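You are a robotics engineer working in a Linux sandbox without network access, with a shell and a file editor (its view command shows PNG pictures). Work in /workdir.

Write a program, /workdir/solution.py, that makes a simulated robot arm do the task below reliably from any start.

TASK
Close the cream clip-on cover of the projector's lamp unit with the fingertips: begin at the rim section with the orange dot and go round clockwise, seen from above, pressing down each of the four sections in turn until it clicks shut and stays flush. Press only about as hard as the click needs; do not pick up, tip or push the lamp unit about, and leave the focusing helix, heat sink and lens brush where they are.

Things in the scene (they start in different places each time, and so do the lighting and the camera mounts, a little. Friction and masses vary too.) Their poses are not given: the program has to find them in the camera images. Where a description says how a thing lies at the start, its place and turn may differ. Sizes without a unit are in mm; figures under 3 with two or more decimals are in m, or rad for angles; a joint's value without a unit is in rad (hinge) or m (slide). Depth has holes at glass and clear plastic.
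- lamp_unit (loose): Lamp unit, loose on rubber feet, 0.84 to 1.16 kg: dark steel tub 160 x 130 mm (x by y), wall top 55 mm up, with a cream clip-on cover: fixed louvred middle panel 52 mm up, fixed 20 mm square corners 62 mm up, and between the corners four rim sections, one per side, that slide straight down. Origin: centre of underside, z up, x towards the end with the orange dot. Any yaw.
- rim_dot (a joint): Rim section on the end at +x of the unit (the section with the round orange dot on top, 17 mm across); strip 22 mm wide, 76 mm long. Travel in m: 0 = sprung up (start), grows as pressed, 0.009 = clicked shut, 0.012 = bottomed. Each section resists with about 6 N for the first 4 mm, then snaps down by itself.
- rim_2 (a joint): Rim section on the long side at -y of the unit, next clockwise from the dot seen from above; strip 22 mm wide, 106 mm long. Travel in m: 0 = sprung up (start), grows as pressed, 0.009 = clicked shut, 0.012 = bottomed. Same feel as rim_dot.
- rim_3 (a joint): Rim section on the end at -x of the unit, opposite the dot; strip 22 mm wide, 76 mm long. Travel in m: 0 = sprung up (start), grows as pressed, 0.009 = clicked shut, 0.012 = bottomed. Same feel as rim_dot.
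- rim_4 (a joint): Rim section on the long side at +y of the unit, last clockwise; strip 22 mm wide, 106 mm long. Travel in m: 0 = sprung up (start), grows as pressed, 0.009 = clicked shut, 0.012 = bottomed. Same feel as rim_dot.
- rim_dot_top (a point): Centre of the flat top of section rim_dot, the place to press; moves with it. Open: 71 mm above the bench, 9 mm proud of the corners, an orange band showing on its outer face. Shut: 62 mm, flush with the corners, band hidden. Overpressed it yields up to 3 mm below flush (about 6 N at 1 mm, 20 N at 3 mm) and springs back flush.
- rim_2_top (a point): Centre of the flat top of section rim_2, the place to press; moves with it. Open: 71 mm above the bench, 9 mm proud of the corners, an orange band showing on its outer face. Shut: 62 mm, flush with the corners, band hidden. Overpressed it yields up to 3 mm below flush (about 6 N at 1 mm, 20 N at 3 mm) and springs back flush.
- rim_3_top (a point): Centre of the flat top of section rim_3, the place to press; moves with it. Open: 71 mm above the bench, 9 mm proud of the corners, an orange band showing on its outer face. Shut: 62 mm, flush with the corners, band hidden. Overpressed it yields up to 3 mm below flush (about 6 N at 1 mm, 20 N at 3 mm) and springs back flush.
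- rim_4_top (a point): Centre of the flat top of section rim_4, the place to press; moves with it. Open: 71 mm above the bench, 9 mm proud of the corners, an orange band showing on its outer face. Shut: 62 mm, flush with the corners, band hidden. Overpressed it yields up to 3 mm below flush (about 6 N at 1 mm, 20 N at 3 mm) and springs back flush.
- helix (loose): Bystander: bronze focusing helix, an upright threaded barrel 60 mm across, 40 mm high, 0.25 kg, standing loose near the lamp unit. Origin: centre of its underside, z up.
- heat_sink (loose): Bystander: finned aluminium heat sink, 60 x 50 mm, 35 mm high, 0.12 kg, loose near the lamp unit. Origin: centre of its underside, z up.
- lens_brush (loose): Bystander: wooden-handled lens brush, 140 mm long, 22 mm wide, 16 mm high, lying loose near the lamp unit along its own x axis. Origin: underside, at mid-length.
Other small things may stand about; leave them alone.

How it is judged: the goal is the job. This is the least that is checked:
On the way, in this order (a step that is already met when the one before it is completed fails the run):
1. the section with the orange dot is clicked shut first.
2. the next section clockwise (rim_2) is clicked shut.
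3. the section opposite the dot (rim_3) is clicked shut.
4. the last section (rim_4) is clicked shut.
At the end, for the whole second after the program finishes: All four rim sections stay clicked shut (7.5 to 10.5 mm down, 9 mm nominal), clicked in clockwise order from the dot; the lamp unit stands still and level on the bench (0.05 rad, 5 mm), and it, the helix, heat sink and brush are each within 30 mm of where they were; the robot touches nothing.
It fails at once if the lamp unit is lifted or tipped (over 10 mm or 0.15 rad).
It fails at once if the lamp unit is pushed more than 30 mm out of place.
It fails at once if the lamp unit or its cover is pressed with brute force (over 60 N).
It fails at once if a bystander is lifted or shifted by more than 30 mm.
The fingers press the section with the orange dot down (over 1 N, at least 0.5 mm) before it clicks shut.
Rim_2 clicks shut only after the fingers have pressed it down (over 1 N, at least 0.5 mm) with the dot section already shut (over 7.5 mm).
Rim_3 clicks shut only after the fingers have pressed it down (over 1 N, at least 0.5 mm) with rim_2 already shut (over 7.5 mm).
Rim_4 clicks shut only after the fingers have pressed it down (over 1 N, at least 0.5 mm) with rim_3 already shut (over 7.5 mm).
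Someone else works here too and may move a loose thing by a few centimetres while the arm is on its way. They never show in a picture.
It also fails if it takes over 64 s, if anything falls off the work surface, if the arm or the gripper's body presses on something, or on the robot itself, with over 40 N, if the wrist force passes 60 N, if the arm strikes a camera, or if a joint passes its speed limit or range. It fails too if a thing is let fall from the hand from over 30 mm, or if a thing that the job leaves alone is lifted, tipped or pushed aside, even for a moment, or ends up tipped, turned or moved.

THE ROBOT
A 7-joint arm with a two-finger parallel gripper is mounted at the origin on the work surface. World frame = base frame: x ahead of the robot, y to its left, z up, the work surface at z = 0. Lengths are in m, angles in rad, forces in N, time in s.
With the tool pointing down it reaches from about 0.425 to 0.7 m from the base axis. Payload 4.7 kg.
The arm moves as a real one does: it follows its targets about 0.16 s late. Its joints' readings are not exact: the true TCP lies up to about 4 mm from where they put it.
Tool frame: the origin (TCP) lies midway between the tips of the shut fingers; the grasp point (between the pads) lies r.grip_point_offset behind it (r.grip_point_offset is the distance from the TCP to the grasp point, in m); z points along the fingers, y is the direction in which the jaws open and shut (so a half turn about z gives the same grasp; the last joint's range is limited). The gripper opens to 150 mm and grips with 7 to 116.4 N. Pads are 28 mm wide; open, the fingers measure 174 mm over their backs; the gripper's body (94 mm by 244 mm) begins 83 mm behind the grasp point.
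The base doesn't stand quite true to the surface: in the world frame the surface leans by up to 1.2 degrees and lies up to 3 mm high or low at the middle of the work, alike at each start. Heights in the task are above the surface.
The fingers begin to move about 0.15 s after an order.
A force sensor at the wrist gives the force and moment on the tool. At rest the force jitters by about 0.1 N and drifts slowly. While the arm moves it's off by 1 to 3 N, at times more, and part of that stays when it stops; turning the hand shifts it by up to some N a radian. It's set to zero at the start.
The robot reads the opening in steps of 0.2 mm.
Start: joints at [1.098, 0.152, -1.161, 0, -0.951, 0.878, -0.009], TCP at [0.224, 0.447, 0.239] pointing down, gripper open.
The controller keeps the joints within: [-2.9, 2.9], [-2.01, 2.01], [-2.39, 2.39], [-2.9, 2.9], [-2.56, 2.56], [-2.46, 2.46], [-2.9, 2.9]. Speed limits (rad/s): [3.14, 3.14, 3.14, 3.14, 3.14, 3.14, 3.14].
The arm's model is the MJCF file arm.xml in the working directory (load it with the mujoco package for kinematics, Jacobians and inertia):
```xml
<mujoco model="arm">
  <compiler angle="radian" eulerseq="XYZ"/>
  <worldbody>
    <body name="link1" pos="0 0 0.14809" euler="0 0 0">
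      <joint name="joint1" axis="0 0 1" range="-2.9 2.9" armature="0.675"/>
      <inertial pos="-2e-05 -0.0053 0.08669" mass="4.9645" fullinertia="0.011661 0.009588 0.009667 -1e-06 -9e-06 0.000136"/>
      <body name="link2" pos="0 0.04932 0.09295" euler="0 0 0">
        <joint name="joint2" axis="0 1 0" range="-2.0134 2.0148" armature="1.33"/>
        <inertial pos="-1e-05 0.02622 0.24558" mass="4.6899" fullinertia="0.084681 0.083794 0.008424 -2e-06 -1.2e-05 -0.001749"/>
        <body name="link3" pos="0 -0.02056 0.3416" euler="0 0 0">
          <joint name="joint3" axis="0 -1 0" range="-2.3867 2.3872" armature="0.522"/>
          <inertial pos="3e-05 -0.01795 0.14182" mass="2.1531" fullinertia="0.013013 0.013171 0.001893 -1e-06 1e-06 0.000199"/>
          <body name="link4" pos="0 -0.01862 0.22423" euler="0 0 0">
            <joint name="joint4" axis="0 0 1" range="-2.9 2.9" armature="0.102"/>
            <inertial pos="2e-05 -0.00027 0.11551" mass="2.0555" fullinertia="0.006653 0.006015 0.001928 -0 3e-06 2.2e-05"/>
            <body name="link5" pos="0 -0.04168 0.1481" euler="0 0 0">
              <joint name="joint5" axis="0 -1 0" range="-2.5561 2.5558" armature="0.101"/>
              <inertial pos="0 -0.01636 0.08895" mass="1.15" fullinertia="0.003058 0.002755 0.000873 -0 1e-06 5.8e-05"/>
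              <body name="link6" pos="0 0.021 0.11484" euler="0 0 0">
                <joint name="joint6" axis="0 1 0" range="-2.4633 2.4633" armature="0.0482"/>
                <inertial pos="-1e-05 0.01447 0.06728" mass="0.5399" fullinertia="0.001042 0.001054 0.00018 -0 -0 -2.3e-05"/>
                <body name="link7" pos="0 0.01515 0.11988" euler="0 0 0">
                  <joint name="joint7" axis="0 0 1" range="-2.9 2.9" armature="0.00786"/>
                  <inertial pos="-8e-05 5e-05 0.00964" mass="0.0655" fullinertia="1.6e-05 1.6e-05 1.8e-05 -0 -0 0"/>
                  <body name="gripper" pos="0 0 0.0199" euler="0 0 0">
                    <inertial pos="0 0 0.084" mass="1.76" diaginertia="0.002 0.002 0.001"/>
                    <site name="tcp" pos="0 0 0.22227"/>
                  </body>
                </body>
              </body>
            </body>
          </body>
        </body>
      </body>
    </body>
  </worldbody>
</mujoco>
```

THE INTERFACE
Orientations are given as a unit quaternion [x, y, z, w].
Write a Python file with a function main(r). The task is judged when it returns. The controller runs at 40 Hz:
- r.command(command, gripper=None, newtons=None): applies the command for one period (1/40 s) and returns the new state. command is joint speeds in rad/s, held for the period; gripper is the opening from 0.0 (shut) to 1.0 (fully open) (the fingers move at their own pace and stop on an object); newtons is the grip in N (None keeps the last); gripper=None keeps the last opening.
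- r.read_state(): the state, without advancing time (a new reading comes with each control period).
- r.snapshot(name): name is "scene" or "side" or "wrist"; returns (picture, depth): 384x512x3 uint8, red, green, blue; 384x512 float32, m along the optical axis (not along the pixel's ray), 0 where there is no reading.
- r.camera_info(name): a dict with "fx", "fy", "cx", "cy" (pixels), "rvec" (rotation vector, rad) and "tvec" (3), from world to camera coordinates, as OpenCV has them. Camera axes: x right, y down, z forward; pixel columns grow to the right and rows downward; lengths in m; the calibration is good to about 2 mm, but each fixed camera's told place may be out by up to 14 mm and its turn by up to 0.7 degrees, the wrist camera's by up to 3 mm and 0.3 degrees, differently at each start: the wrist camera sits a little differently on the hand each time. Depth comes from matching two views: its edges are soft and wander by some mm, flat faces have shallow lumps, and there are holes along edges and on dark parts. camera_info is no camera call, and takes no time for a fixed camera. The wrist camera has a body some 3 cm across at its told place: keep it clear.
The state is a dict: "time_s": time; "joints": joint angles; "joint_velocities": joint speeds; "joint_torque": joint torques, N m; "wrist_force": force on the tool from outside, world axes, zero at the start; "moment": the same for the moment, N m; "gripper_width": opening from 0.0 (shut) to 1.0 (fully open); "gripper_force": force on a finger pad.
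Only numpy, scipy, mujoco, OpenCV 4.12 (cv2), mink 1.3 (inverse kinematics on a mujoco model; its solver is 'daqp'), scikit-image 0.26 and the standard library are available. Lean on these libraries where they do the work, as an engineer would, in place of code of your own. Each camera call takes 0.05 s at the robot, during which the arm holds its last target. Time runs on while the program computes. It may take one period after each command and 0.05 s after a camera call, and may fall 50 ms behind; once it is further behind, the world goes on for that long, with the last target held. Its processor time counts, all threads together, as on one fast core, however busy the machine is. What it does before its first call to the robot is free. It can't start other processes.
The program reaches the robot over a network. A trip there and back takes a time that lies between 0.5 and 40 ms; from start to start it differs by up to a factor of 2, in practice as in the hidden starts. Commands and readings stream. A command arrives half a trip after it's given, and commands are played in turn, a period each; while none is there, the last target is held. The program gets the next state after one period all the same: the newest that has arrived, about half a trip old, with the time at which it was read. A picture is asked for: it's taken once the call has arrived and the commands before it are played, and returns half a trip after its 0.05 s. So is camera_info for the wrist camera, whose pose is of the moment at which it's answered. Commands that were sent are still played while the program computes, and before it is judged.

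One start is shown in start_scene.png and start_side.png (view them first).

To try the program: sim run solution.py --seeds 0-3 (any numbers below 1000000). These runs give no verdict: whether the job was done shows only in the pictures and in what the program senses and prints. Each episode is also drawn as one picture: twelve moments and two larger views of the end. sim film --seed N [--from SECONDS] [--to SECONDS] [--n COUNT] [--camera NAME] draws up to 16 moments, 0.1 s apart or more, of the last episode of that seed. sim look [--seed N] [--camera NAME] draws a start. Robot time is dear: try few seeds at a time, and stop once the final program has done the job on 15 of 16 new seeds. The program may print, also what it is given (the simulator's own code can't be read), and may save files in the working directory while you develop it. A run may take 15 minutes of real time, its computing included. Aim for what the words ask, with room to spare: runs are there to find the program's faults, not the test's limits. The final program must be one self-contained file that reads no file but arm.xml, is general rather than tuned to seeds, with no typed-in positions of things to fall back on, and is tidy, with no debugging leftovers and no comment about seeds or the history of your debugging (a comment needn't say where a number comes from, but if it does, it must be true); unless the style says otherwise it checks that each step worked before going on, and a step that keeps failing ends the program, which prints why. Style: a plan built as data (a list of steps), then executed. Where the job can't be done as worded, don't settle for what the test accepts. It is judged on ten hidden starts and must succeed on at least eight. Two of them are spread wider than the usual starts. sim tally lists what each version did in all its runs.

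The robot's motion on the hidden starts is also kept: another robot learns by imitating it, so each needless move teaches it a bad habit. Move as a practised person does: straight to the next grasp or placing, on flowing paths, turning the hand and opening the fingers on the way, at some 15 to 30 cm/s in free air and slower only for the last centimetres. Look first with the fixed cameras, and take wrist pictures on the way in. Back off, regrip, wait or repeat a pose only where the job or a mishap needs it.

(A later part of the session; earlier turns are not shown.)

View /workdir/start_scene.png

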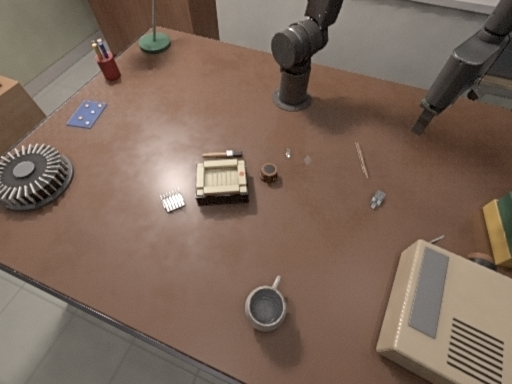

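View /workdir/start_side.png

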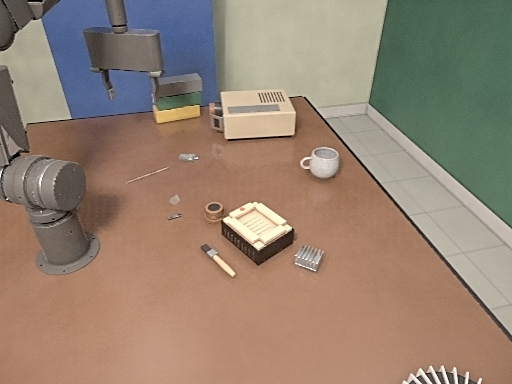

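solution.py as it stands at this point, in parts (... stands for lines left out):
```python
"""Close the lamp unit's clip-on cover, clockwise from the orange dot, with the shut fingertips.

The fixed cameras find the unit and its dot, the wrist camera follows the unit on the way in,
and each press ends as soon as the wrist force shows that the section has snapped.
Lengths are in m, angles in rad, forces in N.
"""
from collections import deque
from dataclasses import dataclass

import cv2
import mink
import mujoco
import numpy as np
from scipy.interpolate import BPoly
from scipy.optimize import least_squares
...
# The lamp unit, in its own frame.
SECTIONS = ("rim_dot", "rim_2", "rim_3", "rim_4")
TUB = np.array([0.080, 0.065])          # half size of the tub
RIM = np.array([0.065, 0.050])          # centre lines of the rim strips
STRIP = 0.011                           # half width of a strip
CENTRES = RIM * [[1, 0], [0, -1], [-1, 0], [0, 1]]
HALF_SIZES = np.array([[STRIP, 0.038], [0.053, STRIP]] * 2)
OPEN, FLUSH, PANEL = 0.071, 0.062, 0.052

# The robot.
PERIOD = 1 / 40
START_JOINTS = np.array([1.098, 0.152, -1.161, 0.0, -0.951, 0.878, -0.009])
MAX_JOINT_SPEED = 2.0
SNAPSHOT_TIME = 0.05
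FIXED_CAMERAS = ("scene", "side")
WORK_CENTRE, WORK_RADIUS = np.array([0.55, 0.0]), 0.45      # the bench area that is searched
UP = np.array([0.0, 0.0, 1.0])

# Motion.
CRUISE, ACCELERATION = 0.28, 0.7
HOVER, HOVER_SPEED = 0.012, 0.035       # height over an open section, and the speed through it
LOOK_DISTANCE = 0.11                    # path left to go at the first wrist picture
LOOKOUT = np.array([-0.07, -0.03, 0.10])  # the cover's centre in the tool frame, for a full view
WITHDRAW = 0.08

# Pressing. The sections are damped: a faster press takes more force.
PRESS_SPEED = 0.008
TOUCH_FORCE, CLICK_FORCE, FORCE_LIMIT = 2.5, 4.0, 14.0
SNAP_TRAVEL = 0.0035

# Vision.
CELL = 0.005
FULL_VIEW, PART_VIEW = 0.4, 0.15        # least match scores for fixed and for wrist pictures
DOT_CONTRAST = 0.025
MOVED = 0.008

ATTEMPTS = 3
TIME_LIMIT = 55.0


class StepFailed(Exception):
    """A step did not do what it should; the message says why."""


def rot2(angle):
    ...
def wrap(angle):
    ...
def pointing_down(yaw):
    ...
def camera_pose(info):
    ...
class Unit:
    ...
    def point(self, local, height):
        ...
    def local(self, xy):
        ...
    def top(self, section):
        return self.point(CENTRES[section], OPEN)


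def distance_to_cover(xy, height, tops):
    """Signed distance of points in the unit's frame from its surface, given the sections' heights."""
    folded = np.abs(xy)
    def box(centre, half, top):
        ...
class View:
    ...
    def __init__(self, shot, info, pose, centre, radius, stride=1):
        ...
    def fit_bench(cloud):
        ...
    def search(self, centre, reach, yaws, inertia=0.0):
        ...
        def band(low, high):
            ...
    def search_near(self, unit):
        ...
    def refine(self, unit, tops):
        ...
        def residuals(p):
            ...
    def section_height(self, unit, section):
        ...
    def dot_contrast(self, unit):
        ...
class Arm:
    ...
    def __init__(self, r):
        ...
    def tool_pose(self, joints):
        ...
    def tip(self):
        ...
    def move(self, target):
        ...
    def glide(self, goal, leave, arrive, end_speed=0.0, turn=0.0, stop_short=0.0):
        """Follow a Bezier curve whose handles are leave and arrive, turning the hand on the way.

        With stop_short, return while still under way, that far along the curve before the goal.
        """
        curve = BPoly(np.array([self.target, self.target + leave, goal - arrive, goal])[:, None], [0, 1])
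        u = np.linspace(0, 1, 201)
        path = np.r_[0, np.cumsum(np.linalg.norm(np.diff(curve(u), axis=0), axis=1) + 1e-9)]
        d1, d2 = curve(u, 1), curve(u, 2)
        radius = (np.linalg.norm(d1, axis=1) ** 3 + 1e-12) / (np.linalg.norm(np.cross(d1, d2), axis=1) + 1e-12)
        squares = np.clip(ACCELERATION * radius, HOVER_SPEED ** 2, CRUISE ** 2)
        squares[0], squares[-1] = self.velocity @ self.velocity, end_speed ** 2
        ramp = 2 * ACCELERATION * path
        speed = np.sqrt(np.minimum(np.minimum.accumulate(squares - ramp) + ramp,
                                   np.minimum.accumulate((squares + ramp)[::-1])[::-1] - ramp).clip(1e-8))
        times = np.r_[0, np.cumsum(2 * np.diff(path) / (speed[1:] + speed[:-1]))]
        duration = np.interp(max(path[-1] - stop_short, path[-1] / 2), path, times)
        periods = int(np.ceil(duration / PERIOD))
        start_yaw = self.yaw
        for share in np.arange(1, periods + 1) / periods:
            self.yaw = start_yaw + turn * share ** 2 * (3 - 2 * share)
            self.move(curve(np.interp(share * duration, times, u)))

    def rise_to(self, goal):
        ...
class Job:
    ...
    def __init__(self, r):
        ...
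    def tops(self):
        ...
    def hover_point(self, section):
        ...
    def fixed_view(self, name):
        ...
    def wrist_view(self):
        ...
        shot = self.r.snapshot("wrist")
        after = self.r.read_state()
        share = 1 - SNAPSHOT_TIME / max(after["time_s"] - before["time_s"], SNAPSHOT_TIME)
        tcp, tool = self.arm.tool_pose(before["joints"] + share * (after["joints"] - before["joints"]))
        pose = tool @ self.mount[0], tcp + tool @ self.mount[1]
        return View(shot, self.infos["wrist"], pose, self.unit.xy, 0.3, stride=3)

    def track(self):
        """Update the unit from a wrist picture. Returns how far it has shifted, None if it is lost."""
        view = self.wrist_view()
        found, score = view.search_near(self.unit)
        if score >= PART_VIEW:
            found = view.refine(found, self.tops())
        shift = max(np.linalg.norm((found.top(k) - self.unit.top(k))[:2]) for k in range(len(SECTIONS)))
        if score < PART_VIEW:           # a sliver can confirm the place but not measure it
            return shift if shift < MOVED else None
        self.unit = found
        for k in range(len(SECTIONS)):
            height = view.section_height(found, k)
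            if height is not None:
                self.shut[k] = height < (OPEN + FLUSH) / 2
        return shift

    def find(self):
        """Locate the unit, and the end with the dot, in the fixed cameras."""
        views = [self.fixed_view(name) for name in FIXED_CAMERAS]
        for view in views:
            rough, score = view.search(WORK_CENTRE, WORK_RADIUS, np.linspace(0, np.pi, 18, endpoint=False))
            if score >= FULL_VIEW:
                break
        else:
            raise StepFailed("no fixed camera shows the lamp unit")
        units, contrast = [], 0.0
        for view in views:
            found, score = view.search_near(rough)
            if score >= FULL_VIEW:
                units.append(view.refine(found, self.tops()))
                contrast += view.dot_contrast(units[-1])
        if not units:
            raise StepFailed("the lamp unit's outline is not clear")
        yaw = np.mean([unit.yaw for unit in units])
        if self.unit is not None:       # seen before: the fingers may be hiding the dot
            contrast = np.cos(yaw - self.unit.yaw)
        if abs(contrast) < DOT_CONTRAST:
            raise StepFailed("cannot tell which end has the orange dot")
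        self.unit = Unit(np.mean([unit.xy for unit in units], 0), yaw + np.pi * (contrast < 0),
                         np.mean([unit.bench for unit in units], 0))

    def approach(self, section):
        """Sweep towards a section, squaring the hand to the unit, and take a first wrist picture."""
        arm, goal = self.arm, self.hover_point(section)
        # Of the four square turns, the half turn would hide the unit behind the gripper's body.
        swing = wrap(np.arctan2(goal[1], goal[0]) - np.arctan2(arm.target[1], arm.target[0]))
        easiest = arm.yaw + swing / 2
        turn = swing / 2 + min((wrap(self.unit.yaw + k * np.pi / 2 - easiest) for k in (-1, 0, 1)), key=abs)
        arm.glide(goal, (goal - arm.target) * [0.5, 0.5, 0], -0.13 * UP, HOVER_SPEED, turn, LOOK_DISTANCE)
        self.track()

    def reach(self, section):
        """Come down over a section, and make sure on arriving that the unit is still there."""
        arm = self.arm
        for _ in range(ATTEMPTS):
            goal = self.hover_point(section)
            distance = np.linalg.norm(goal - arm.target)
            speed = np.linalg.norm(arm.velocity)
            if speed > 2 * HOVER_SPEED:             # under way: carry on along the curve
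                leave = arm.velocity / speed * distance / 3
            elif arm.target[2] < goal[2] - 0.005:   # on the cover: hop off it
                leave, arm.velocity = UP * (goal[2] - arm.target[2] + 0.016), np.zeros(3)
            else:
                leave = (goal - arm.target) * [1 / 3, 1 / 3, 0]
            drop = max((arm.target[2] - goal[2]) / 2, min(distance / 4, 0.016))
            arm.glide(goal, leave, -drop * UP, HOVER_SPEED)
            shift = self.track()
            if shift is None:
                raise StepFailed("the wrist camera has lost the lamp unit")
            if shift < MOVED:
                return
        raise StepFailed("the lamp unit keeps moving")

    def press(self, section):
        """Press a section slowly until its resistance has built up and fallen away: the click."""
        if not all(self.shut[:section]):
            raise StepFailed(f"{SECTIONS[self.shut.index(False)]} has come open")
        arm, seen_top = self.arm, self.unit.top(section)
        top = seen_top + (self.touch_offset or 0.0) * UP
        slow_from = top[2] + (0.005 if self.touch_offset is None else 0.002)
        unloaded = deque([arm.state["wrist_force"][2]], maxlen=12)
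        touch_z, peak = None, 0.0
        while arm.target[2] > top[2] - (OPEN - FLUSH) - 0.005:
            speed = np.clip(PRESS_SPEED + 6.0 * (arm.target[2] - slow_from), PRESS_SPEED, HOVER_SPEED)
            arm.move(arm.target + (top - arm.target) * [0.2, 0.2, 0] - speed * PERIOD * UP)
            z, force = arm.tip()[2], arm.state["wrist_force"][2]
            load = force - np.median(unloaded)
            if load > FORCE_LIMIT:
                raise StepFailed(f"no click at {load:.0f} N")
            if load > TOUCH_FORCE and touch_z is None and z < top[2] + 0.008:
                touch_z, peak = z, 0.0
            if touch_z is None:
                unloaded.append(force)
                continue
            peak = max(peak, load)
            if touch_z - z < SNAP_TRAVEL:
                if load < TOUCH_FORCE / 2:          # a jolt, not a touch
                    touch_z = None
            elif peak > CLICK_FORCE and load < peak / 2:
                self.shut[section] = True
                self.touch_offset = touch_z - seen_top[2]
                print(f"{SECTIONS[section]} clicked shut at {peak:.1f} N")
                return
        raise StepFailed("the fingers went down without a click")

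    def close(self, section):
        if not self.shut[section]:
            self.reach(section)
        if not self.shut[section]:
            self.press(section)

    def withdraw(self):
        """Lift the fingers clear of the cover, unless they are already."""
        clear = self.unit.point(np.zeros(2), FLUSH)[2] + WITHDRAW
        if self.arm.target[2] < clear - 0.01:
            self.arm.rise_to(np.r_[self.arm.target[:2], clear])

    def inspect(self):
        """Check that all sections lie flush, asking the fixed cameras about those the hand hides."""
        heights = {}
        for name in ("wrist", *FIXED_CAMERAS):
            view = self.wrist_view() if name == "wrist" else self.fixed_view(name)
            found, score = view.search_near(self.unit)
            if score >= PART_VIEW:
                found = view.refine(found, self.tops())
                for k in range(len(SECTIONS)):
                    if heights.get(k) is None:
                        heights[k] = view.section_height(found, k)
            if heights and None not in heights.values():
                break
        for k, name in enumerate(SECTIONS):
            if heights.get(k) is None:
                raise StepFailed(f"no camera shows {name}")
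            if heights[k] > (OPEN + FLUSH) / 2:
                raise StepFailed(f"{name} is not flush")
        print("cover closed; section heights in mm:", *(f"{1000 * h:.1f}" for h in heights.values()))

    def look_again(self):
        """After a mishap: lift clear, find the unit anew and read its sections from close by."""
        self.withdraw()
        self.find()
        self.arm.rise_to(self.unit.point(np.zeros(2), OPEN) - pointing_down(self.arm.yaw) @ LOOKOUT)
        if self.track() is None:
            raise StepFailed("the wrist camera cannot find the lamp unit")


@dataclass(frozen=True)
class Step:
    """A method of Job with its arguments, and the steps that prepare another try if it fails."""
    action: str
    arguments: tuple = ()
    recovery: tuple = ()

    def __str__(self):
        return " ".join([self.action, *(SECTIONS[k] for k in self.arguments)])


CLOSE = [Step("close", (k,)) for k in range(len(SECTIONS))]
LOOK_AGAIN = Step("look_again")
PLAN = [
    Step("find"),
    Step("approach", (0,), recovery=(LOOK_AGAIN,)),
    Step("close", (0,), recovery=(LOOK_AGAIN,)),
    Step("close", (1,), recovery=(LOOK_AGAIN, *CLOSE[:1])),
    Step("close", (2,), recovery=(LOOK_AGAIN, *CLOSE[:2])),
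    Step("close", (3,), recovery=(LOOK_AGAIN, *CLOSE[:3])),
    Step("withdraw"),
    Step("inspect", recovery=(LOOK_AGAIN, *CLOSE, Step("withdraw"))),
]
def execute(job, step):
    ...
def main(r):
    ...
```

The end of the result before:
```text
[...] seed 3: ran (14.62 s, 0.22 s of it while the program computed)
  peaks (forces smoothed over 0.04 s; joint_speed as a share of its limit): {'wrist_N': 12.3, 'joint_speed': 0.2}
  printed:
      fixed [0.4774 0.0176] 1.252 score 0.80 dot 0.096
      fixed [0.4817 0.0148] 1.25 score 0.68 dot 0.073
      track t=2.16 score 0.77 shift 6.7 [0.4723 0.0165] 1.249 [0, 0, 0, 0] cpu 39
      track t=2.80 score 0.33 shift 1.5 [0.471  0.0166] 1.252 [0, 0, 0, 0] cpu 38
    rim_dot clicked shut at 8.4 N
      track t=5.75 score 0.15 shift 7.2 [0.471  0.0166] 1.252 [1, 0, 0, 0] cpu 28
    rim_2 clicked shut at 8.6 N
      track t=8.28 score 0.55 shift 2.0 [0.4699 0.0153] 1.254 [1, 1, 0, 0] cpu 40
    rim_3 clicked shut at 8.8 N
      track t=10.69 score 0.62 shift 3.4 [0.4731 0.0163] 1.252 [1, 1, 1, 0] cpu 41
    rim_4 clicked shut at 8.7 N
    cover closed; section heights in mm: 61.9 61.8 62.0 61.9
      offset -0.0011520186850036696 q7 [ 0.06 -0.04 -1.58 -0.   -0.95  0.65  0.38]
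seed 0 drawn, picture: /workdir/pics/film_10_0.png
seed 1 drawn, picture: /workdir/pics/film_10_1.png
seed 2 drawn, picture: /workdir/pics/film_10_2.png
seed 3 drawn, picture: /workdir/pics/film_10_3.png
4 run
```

```bash
cd /workdir; cat > dev/plot.py <<'E'
import pickle,glob,sys,cv2,numpy as np,mujoco
n=int(sys.argv[1])
m=mujoco.MjModel.from_xml_path('arm.xml');D=mujoco.MjData(m)
def fk(q):
    D.qpos[:]=q;mujoco.mj_kinematics(m,D);return D.site_xpos[0].copy(),D.site_xmat[0].reshape(3,3).copy()
def pl(curves,xr,yr,w,h,title):
    im=np.full((h,w,3),255,'u1')
    for (x,y),c in zip(curves,[(200,0,0),(0,0,220),(0,150,0)]):
        p=np.c_[(x-xr[0])/(xr[1]-xr[0])*w,h-(y-yr[0])/(yr[1]-yr[0])*h].astype('i4');cv2.polylines(im,[p],False,c,1,cv2.LINE_AA)
    cv2.putText(im,title,(5,14),0,.45,(0,0,0));cv2.rectangle(im,(0,0),(w-1,h-1),(0,0,0));return im
rows=[];fr=[]
for f in sorted(glob.glob('dev/r_*.pkl'))[-n:]:
    d=pickle.load(open(f,'rb'));L=d['L'];t=np.array([l[0]['time_s'] for l in L]);P=np.array([fk(l[0]['joints'])[0] for l in L]);C=np.array([l[2] for l in L]);F=np.array([l[0]['wrist_force'][2] for l in L])
    yaw=np.unwrap([np.arctan2(*fk(l[0]['joints'])[1][1::-1,0]) for l in L]);print(f,'turn',np.degrees(yaw[-1]-yaw[0]).round(),'maxacc',np.abs(np.diff([l[1] for l in L],axis=0)).max().round(2))
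    v=np.linalg.norm(np.gradient(P,t,axis=0),axis=1);vc=np.r_[0,np.linalg.norm(np.diff(C,axis=0),axis=1)*40];c=P[-150:].mean(0)
    rows.append(np.hstack([pl([(t,v),(t,vc)],(0,17),(0,.35),600,300,'speed 0..0.35'),pl([(t,P[:,2]),(t,C[:,2]),(t,.04+F*.002)],(0,17),(.035,.15),700,300,'z, force'),pl([(P[:,0],P[:,1]),(C[:,0],C[:,1])],(c[0]-.15,c[0]+.15),(c[1]-.15,c[1]+.15),300,300,'xy')]))
    ims=[cv2.resize(s['shot'][0][:290,:,::-1],None,fx=.5,fy=.5,interpolation=3) for s in d['S'] if s['n']=='wrist'][:7];ims+=[ims[0]*0]*(7-len(ims));fr.append(np.hstack(ims))
cv2.imwrite('dev/a.png',np.vstack(rows));cv2.imwrite('dev/b.png',np.vstack(fr))
E
python dev/plot.py 4
```

View /workdir/dev/a.png

View /workdir/dev/b.png

```text
dev/r_1799220001953885639.pkl turn -5.0 maxacc 0.1
dev/r_1799220002060750120.pkl turn -82.0 maxacc 0.09
dev/r_1799220003661320484.pkl turn 6.0 maxacc 0.11
dev/r_1799220007573149780.pkl turn 29.0 maxacc 0.11
```

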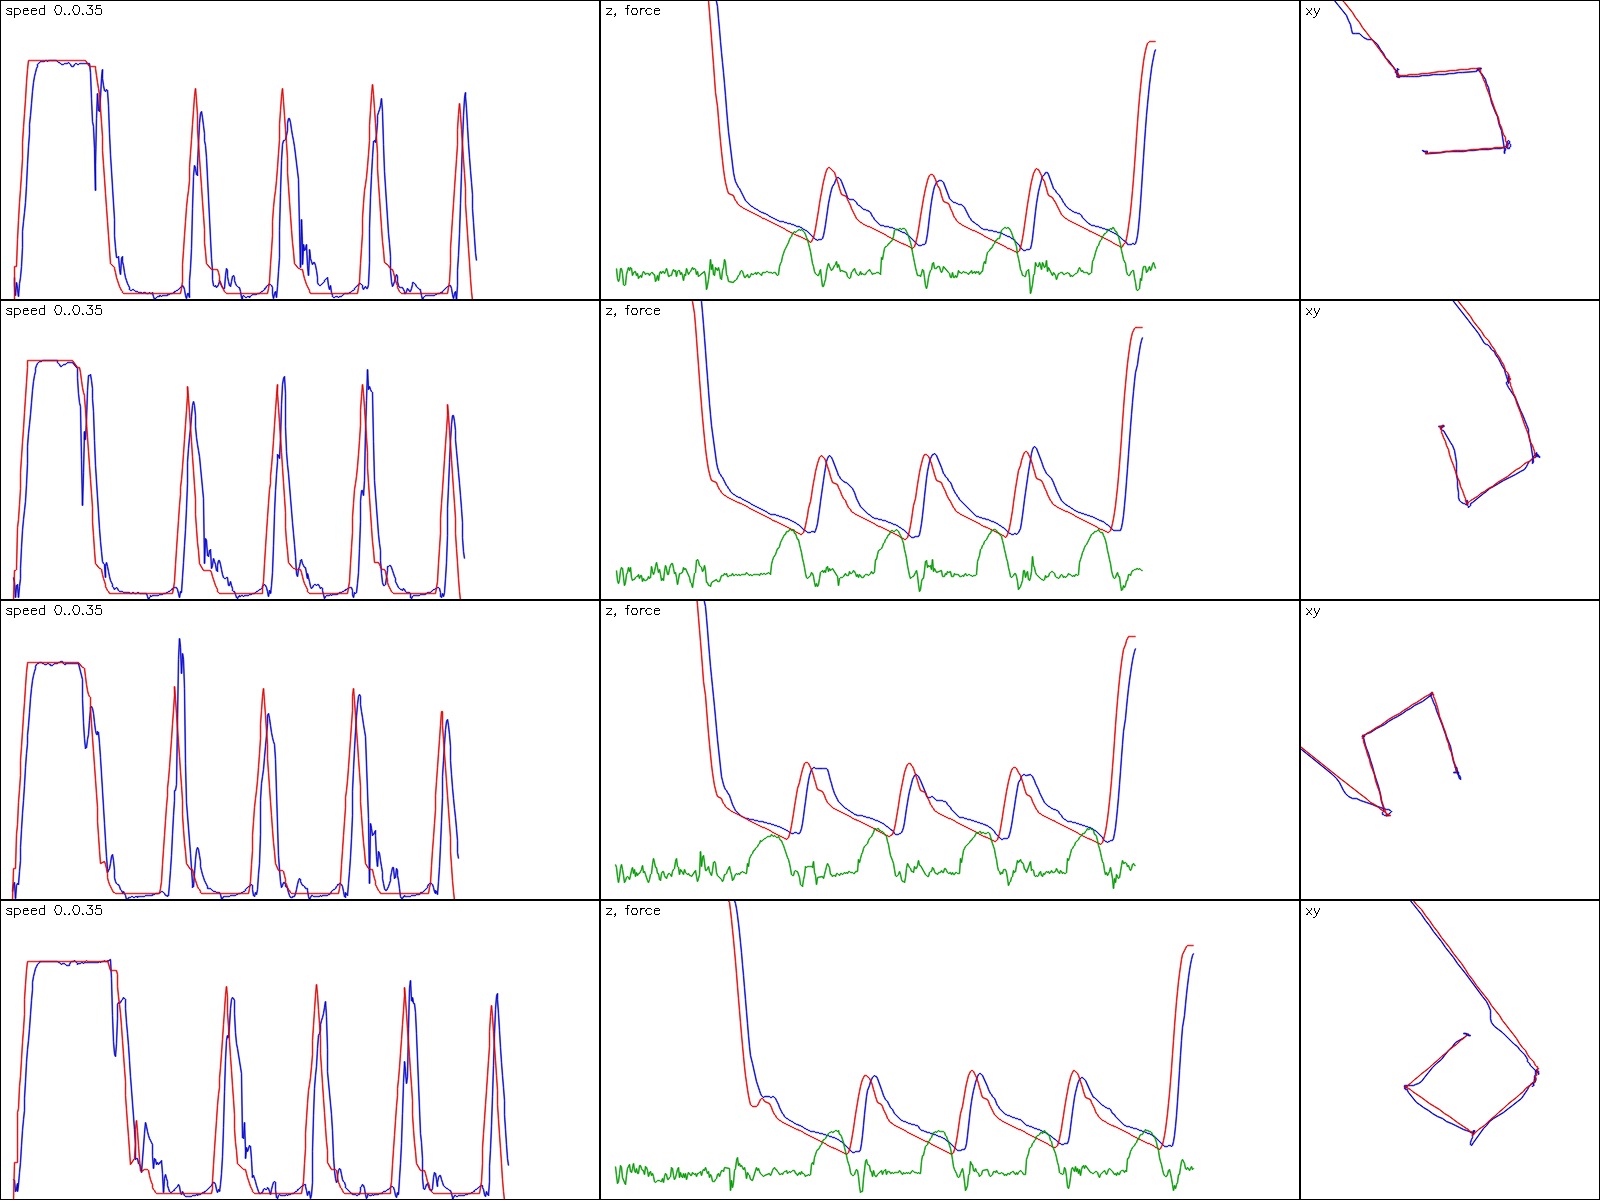

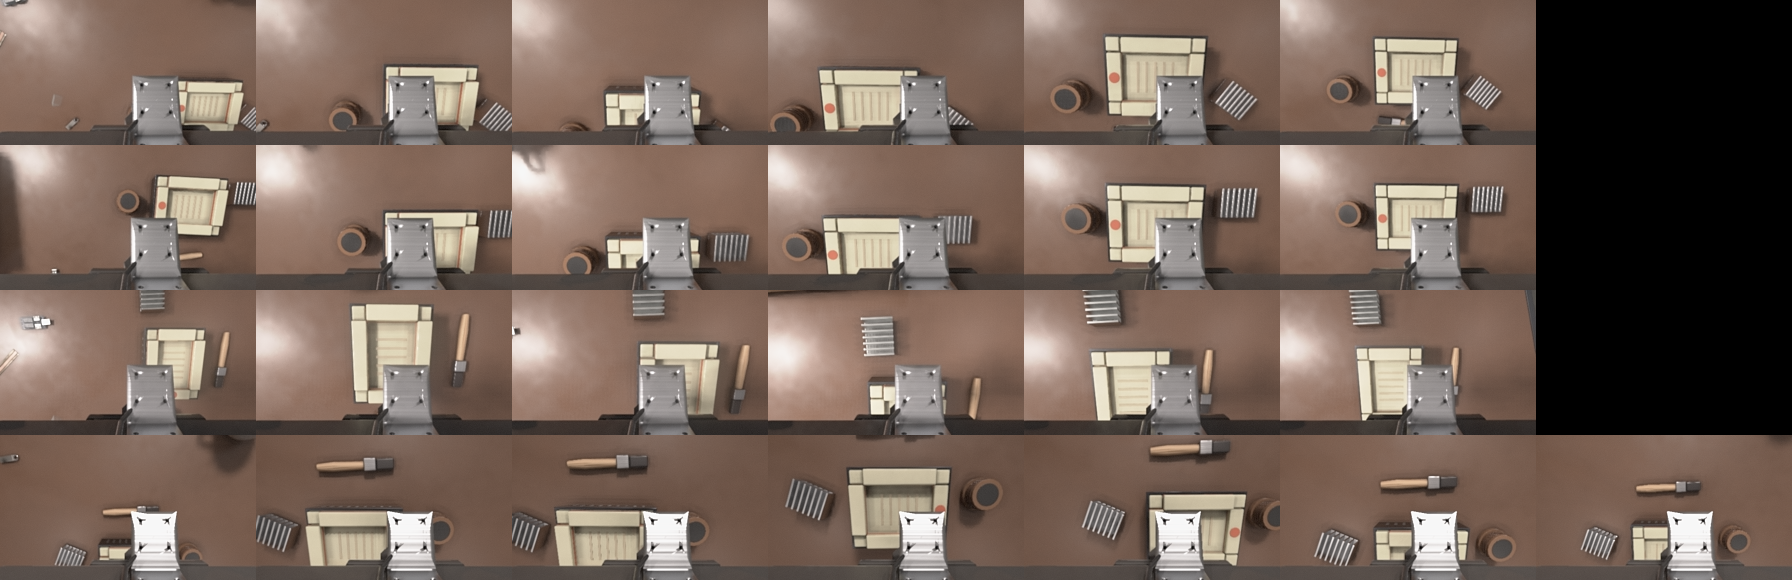

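```bash
cd /workdir; cat > dev/ed.py <<'E'
s=open('solution.py').read()
def rep(a,b):
    global s
    assert s.count(a)==1,a
    s=s.replace(a,b)
rep("from collections import deque","from collections import Counter, deque")
rep("LOOK_DISTANCE = 0.11                    #","EASE_IN = 2.5                           # speed allowed per metre still to go, 1/s\nLOOK_DISTANCE = 0.06                    #")
rep("MOVED = 0.008\n","MOVED, MOVED_ROUGHLY = 0.008, 0.014     # shifts that count as a move: fitted, and only matched\n")
rep("OPEN, FLUSH, PANEL = 0.071, 0.062, 0.052\n","OPEN, FLUSH, PANEL = 0.071, 0.062, 0.052\nHALF_OPEN = (OPEN + FLUSH) / 2\n")
rep("        squares = np.clip(ACCELERATION * radius, HOVER_SPEED ** 2, CRUISE ** 2)\n",
"        fastest = np.minimum(CRUISE, HOVER_SPEED + EASE_IN * (path[-1] - path))\n        squares = np.clip(ACCELERATION * radius, HOVER_SPEED ** 2, fastest ** 2)\n")
a=s.index("    def track(self)");b=s.index("    def find(self)")
s=s[:a]+'''    def track(self):
        """Update the unit from a wrist picture. Returns how far it has shifted, None if it is lost."""
        view = self.wrist_view()
        found, score = view.search_near(self.unit)
        if score < PART_VIEW:           # a sliver can confirm the place but not measure it
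            return 0.0 if found.shift_from(self.unit) < MOVED_ROUGHLY else None
        earlier, self.unit = self.unit, view.refine(found, self.tops())
        for k in range(len(SECTIONS)):
            height = view.section_height(self.unit, k)
            if height is not None and height > HALF_OPEN:
                self.shut[k] = False
        return self.unit.shift_from(earlier)

'''+s[b:]
rep('''        return self.point(CENTRES[section], OPEN)
''','''        return self.point(CENTRES[section], OPEN)

    def shift_from(self, other):
        """The furthest that any section lies, along the bench, from its place in the other."""
        return np.linalg.norm(other.local(self.point(CENTRES, 0.0)[:, :2]) - CENTRES, axis=1).max()
''')
rep('''        arm = self.arm
        for _ in range(ATTEMPTS):''','''        if self.shut[section]:
            return
        arm = self.arm
        for _ in range(ATTEMPTS):''')
rep('''        if not all(self.shut[:section]):''','''        if self.shut[section]:
            return
        if not all(self.shut[:section]):''')
rep("(0.005 if self.touch_offset is None else 0.002)","(0.004 if self.touch_offset is None else 0.001)")
a=s.index("    def close(self");b=s.index("    def withdraw")
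s=s[:a]+s[b:]
rep("heights[k] > (OPEN + FLUSH) / 2","heights[k] > HALF_OPEN")
a=s.index("        if self.track() is None:\n            raise StepFailed(\"the wrist camera cannot")
s=s[:a]+'''        view = self.wrist_view()
        found, score = view.search_near(self.unit)
        if score < FULL_VIEW:
            raise StepFailed("the wrist camera cannot find the lamp unit")
        self.unit = view.refine(found, self.tops())
        for k in range(len(SECTIONS)):
            height = view.section_height(self.unit, k)
            if height is not None:
                self.shut[k] = height < HALF_OPEN


@dataclass(frozen=True)
class Step:
    """A method of Job, and the section that it works on, if any."""
    action: str
    section: int | None = None

    def run(self, job):
        getattr(job, self.action)(*([] if self.section is None else [self.section]))

    def __str__(self):
        return self.action if self.section is None else f"{self.action} {SECTIONS[self.section]}"


# Reaching and pressing pass over a section that is shut, so a recovery can go round again.
CLOSING = [*(Step(action, k) for k in range(len(SECTIONS)) for action in ("reach", "press")),
           Step("withdraw"), Step("inspect")]
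PLAN = [Step("find"), Step("approach", 0), *CLOSING]
RECOVERY = [Step("look_again"), *CLOSING]


def main(r):
    job = Job(r)
    steps, failures = deque(PLAN), Counter()
    while steps:
        step = steps.popleft()
        try:
            step.run(job)
        except StepFailed as failure:
            failures[step] += 1
            print(f"{step} failed: {failure}")
            if failures[step] < ATTEMPTS and r.read_state()["time_s"] < LAST_RETRY:
                steps = deque(PLAN if job.unit is None else RECOVERY)
                continue
            print(f"giving up on '{step}' after {failures[step]} tries: the cover is not known to be closed")
            if job.unit is not None:
                job.withdraw()
            return
'''
rep("TIME_LIMIT = 55.0","LAST_RETRY = 42.0                       # s; a later recovery might not finish in time")
rep("# least match scores for fixed and for wrist pictures","# least match scores: to find the unit, and to follow it")
open('solution.py','w').write(s)
E
python dev/ed.py; cat solution.py dev/wrap.py > devsol.py; sim run devsol.py --seeds 6-11; python dev/plot.py 6
```

```text
seed 6: ran (16.36 s, 0.24 s of it while the program computed)
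  peaks (forces smoothed over 0.04 s; joint_speed as a share of its limit): {'wrist_N': 10.8, 'joint_speed': 0.2}
  printed:
      fixed [0.5656 0.0196] 2.724 score 0.84 dot -0.104
      fixed [0.567  0.0301] 2.722 score 0.63 dot -0.115
      track t=2.86 score 0.38 shift 12.1 [0.5571 0.0174] 5.869 [0, 0, 0, 0] cpu 42
      track t=3.64 score 0.62 shift 2.5 [0.5557 0.0163] 5.857 [0, 0, 0, 0] cpu 50
    rim_dot clicked shut at 7.6 N
      track t=6.71 score 0.64 shift 2.8 [0.5572 0.0178] 5.868 [1, 0, 0, 0] cpu 45
    rim_2 clicked shut at 8.0 N
      track t=9.39 score 0.35 shift 2.6 [0.557  0.0154] 5.871 [1, 1, 0, 0] cpu 40
    rim_3 clicked shut at 7.7 N
      track t=12.05 score 0.14 shift 0.0 [0.557  0.0154] 5.871 [1, 1, 1, 0] cpu 33
    rim_4 clicked shut at 7.9 N
    cover closed; section heights in mm: 63.3 61.9 62.2 62.5
      offset -0.00025938210191976674 q7 [ 0.1   0.38 -1.13 -0.   -0.83  0.8  -1.06]
seed 7: ran (16.07 s, 0.31 s of it while the program computed)
  peaks (forces smoothed over 0.04 s; joint_speed as a share of its limit): {'wrist_N': 10.71, 'joint_speed': 0.18}
  printed:
      fixed [0.5616 0.1947] 2.371 score 0.87 dot -0.115
      fixed [0.5621 0.1957] 2.415 score 0.52 dot -0.040
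      track t=2.45 score 0.45 shift 12.0 [0.5689 0.186 ] 5.526 [0, 0, 0, 0] cpu 47
      track t=3.27 score 0.60 shift 1.4 [0.5684 0.1864] 5.542 [0, 0, 0, 0] cpu 44
    rim_dot clicked shut at 7.8 N
      track t=6.33 score 0.64 shift 1.4 [0.568  0.1877] 5.541 [1, 0, 0, 0] cpu 55
    rim_2 clicked shut at 8.0 N
      track t=9.01 score 0.39 shift 1.5 [0.5671 0.1865] 5.541 [1, 1, 0, 0] cpu 38
    rim_3 clicked shut at 7.6 N
      track t=11.72 score 0.14 shift 0.0 [0.5671 0.1865] 5.541 [1, 1, 1, 0] cpu 33
    rim_4 clicked shut at 8.3 N
    cover closed; section heights in mm: 62.2 60.0 62.1 61.8
      offset -0.0006173060941724318 q7 [ 0.35  0.56 -0.9  -0.   -0.77  0.91 -0.48]
seed 8: ran (14.91 s, 0.17 s of it while the program computed)
  peaks (forces smoothed over 0.04 s; joint_speed as a share of its limit): {'wrist_N': 11.44, 'joint_speed': 0.19}
  printed:
      fixed [0.5159 0.1387] 2.52 score 0.77 dot 0.099
      fixed [0.5005 0.1268] 2.534 score 0.60 dot 0.087
      track t=2.03 score 0.43 shift 10.1 [0.5007 0.1391] 2.523 [0, 0, 0, 0] cpu 53
      track t=2.79 score 0.37 shift 2.4 [0.4988 0.1398] 2.516 [0, 0, 0, 0] cpu 41
    rim_dot clicked shut at 8.3 N
      track t=5.61 score 0.14 shift 0.0 [0.4988 0.1398] 2.516 [1, 0, 0, 0] cpu 34
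    rim_2 clicked shut at 8.6 N
      track t=8.27 score 0.61 shift 1.9 [0.5001 0.1409] 2.518 [1, 1, 0, 0] cpu 42
    rim_3 clicked shut at 8.4 N
      track t=10.93 score 0.67 shift 0.5 [0.5002 0.1411] 2.512 [1, 1, 1, 0] cpu 39
    rim_4 clicked shut at 9.0 N
    cover closed; section heights in mm: 62.3 62.2 62.5 62.1
      offset 0.00043457562186872967 q7 [ 0.2   0.11 -1.44 -0.   -0.91  0.69 -0.76]
seed 9: ran (16.47 s, 0.3 s of it while the program computed)
  peaks (forces smoothed over 0.04 s; joint_speed as a share of its limit): {'wrist_N': 11.45, 'joint_speed': 0.19}
  printed:
      fixed [0.612  0.0359] 1.36 score 0.84 dot -0.103
      fixed [0.6053 0.0393] 1.386 score 0.69 dot -0.094
      track t=2.88 score 0.75 shift 12.9 [0.6145 0.0267] 4.502 [0, 0, 0, 0] cpu 48
      track t=3.67 score 0.62 shift 1.2 [0.6137 0.0269] 4.508 [0, 0, 0, 0] cpu 43
    rim_dot clicked shut at 7.8 N
      track t=6.64 score 0.65 shift 1.5 [0.6145 0.026 ] 4.503 [1, 0, 0, 0] cpu 49
    rim_2 clicked shut at 8.4 N
      track t=9.32 score 0.36 shift 1.9 [0.6129 0.0251] 4.503 [1, 1, 0, 0] cpu 42
    rim_3 clicked shut at 8.2 N
      track t=12.03 score 0.12 shift 0.0 [0.6129 0.0251] 4.503 [1, 1, 1, 0] cpu 28
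    rim_4 clicked shut at 8.4 N
    cover closed; section heights in mm: 61.3 61.6 61.8 62.1
      offset 0.00042841574358171153 q7 [ 0.01  0.63 -0.82 -0.   -0.74  0.96  0.21]
seed 10: ran (15.62 s, 0.26 s of it while the program computed)
  peaks (forces smoothed over 0.04 s; joint_speed as a share of its limit): {'wrist_N': 11.5, 'joint_speed': 0.21}
  printed:
      fixed [ 0.5568 -0.0466] -0.063 score 0.86 dot -0.092
      fixed [ 0.5541 -0.0348] -0.052 score 0.70 dot -0.085
      track t=2.69 score 0.79 shift 15.6 [ 0.5511 -0.0552] 3.078 [0, 0, 0, 0] cpu 49
      track t=3.51 score 0.68 shift 0.7 [ 0.5515 -0.0554] 3.071 [0, 0, 0, 0] cpu 55
    rim_dot clicked shut at 8.6 N
      track t=6.12 score 0.34 shift 0.7 [ 0.5512 -0.0557] 3.066 [1, 0, 0, 0] cpu 43
    rim_2 clicked shut at 8.9 N
      track t=8.72 score 0.08 shift 0.0 [ 0.5512 -0.0557] 3.066 [1, 1, 0, 0] cpu 31
    rim_3 clicked shut at 9.0 N
      track t=11.37 score 0.53 shift 1.1 [ 0.5502 -0.0553] 3.064 [1, 1, 1, 0] cpu 61
    rim_4 clicked shut at 8.8 N
    cover closed; section heights in mm: 62.4 62.1 62.0 63.0
      offset 0.0023523914781126073 q7 [-0.2   0.32 -1.22 -0.   -0.85  0.76 -0.14]
seed 11: ran (15.47 s, 0.24 s of it while the program computed)
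  peaks (forces smoothed over 0.04 s; joint_speed as a share of its limit): {'wrist_N': 11.49, 'joint_speed': 0.23}
  printed:
      fixed [ 0.4857 -0.0503] 0.682 score 0.81 dot -0.051
      fixed [ 0.4927 -0.04  ] 0.7 score 0.65 dot -0.090
      track t=2.77 score 0.58 shift 1.6 [ 0.4878 -0.0448] 3.836 [0, 0, 0, 0] cpu 49
      track t=3.58 score 0.71 shift 1.1 [ 0.4871 -0.0445] 3.831 [0, 0, 0, 0] cpu 51
    rim_dot clicked shut at 8.5 N
      track t=6.18 score 0.33 shift 0.5 [ 0.4874 -0.0447] 3.834 [1, 0, 0, 0] cpu 44
    rim_2 clicked shut at 9.0 N
      track t=8.73 score 0.09 shift 0.0 [ 0.4874 -0.0447] 3.834 [1, 1, 0, 0] cpu 36
    rim_3 clicked shut at 8.8 N
      track t=11.38 score 0.59 shift 0.8 [ 0.4869 -0.0449] 3.839 [1, 1, 1, 0] cpu 47
    rim_4 clicked shut at 8.7 N
    cover closed; section heights in mm: 61.2 62.3 62.1 61.4
      offset 0.002522435518812177 q7 [-0.17  0.23 -1.31 -0.   -0.87  0.72 -0.86]
seed 6 drawn, picture: /workdir/pics/film_16_6.png
seed 7 drawn, picture: /workdir/pics/film_16_7.png
seed 8 drawn, picture: /workdir/pics/film_16_8.png
seed 9 drawn, picture: /workdir/pics/film_16_9.png
seed 10 drawn, picture: /workdir/pics/film_16_10.png
seed 11 drawn, picture: /workdir/pics/film_16_11.png
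6 run
dev/r_1799220122591940671.pkl turn -9.0 maxacc 0.08
dev/r_1799220123137555165.pkl turn 2.0 maxacc 0.08
dev/r_1799220125384647340.pkl turn -17.0 maxacc 0.09
dev/r_1799220127723975118.pkl turn -75.0 maxacc 0.07
dev/r_1799220156218133741.pkl turn -67.0 maxacc 0.07
dev/r_1799220158392740676.pkl turn -24.0 maxacc 0.07
```

View /workdir/dev/a.png

View /workdir/pics/film_16_7.png

```bash
cd /workdir; sim film --seed 7 --from 3.4 --to 8 --n 16 --camera side
```

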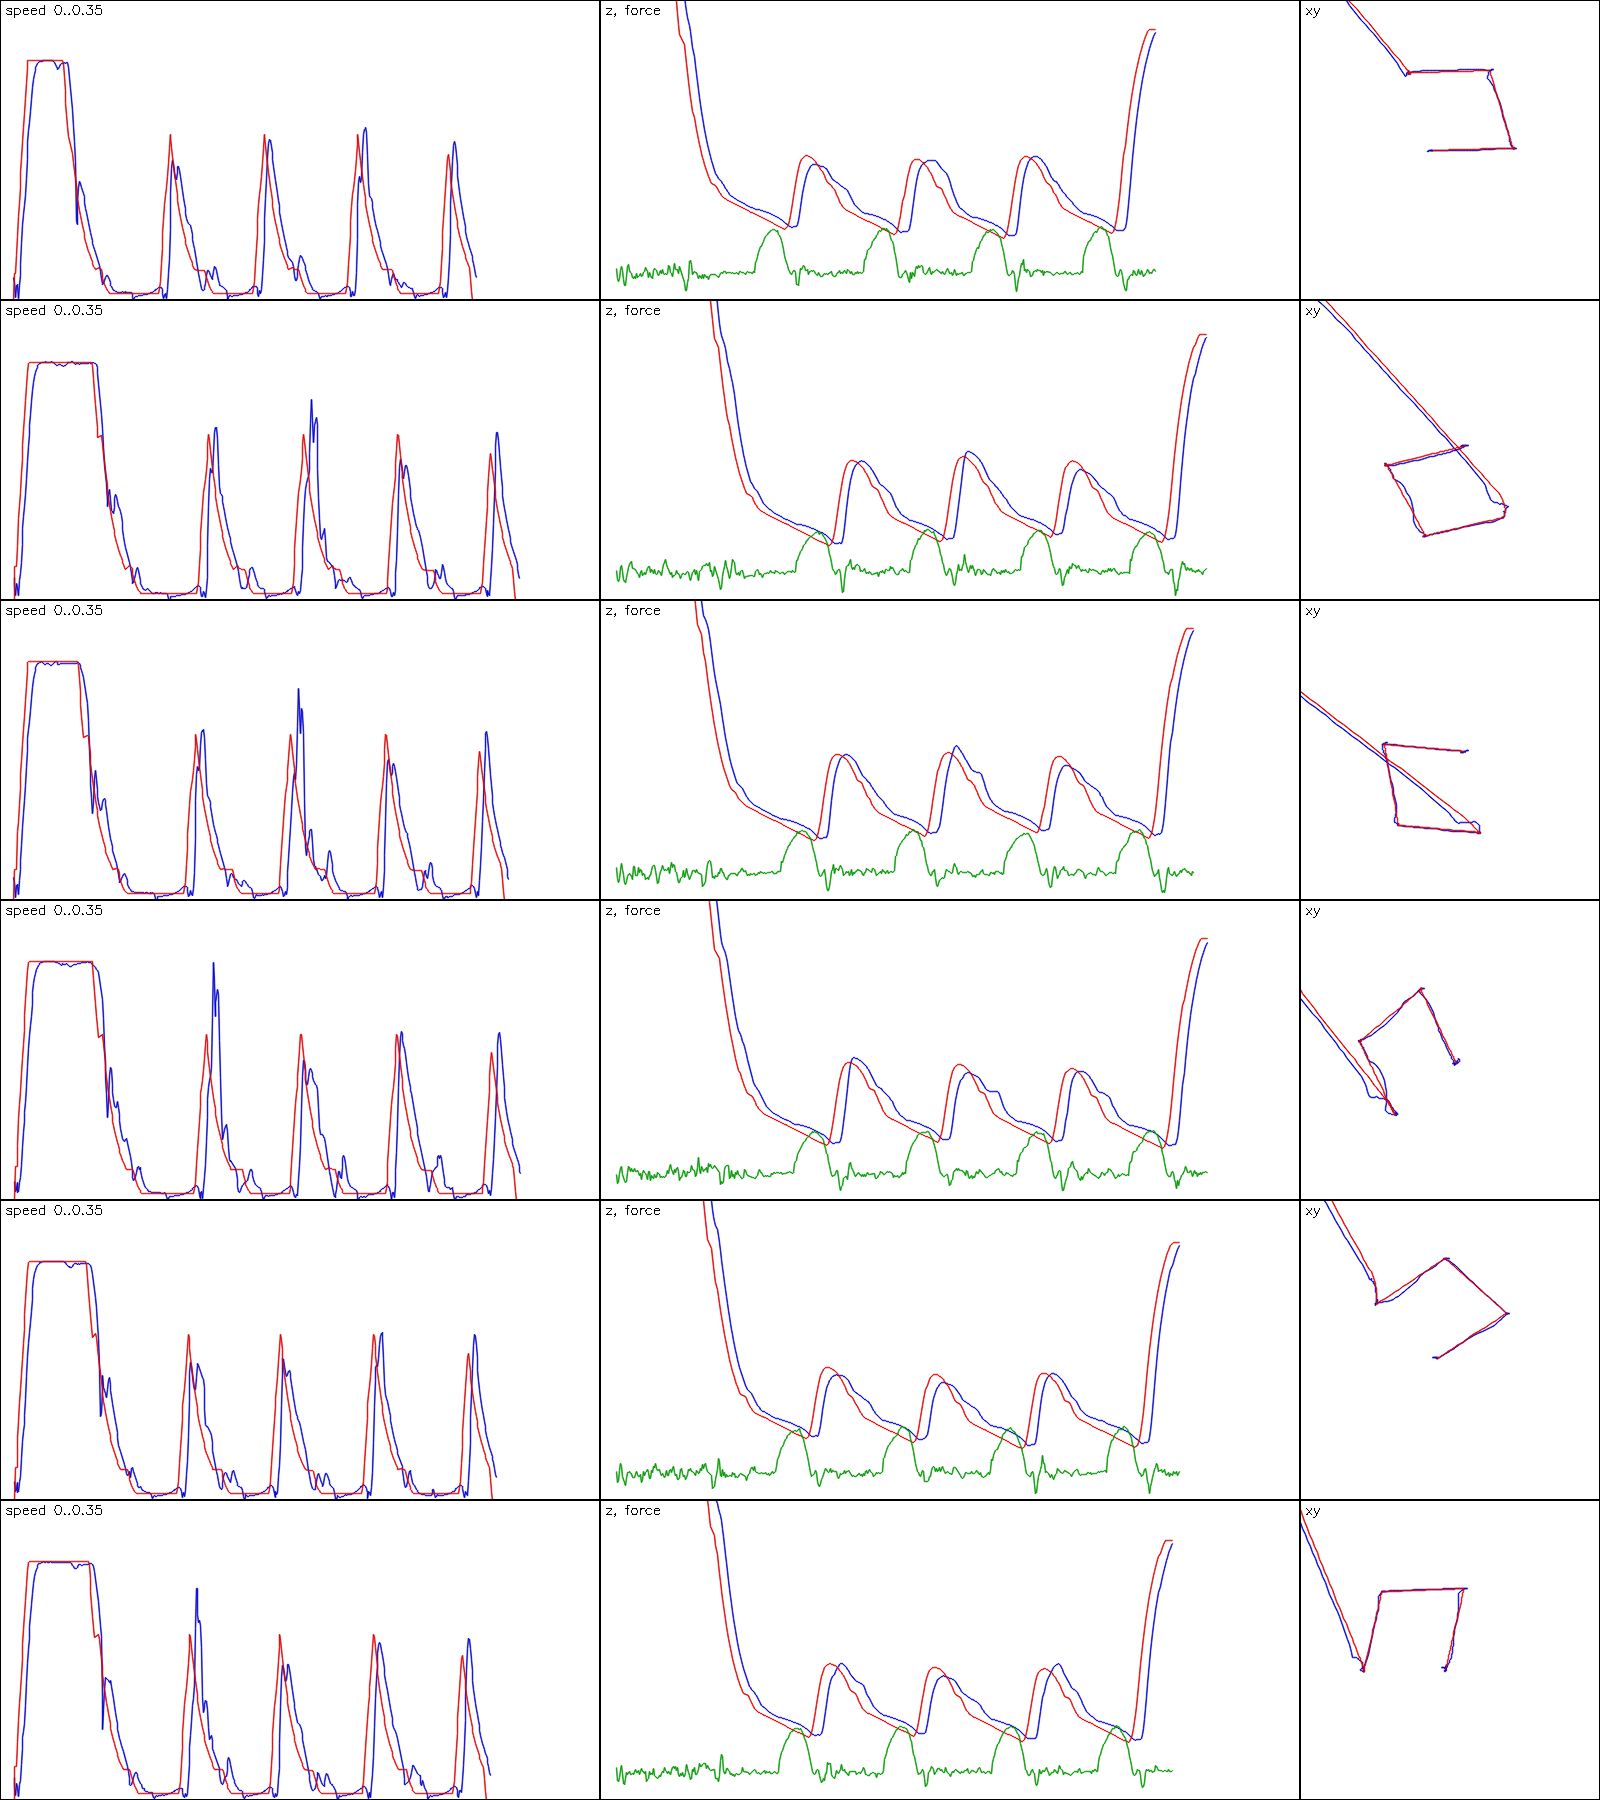

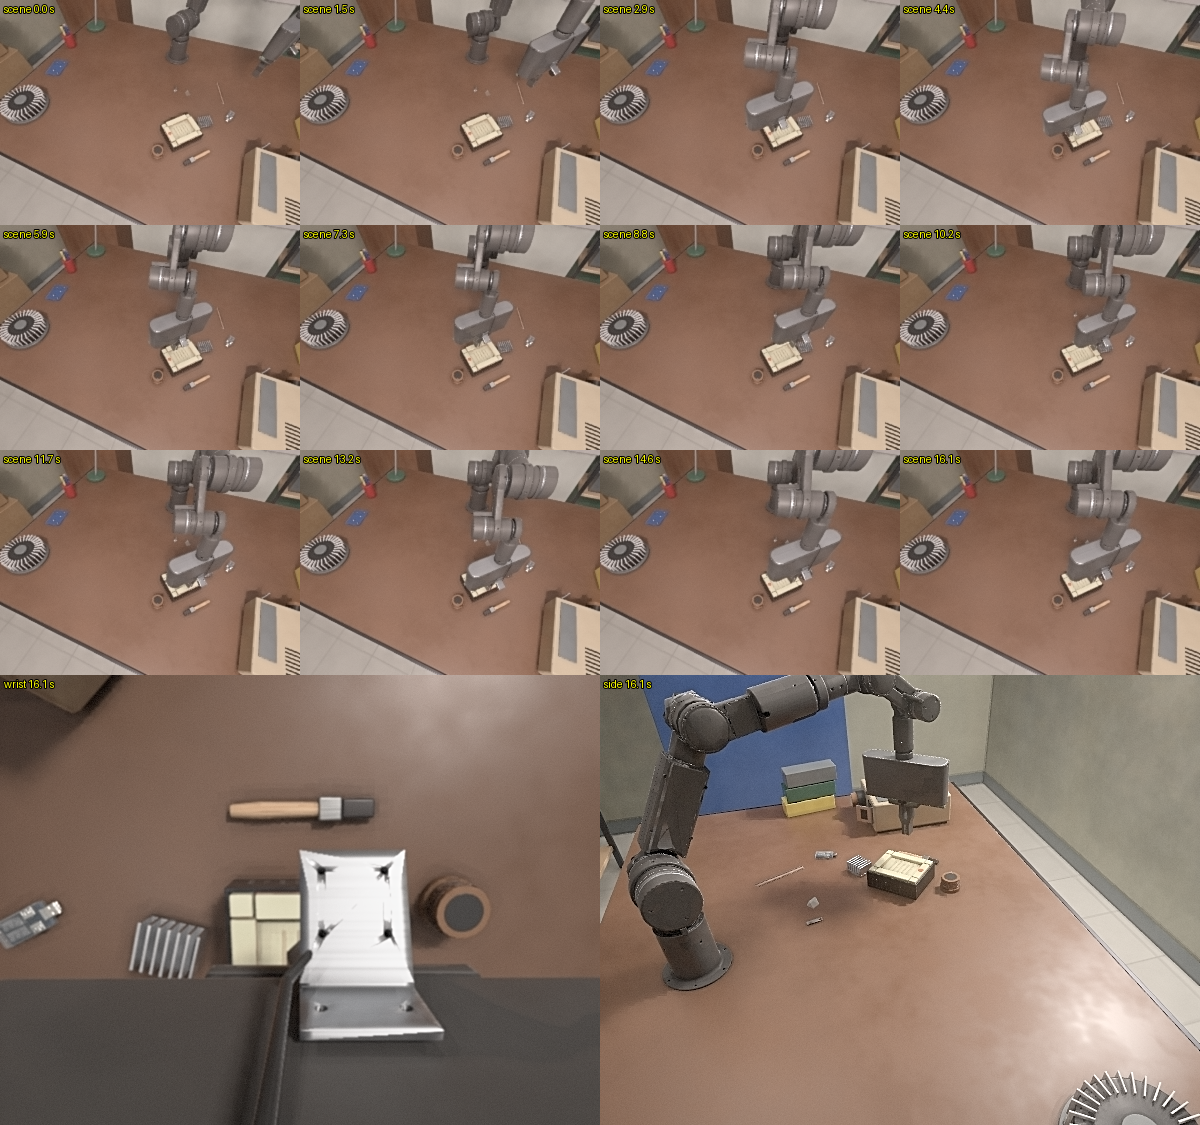

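```text
picture: /workdir/pics/part_0_7.png
```

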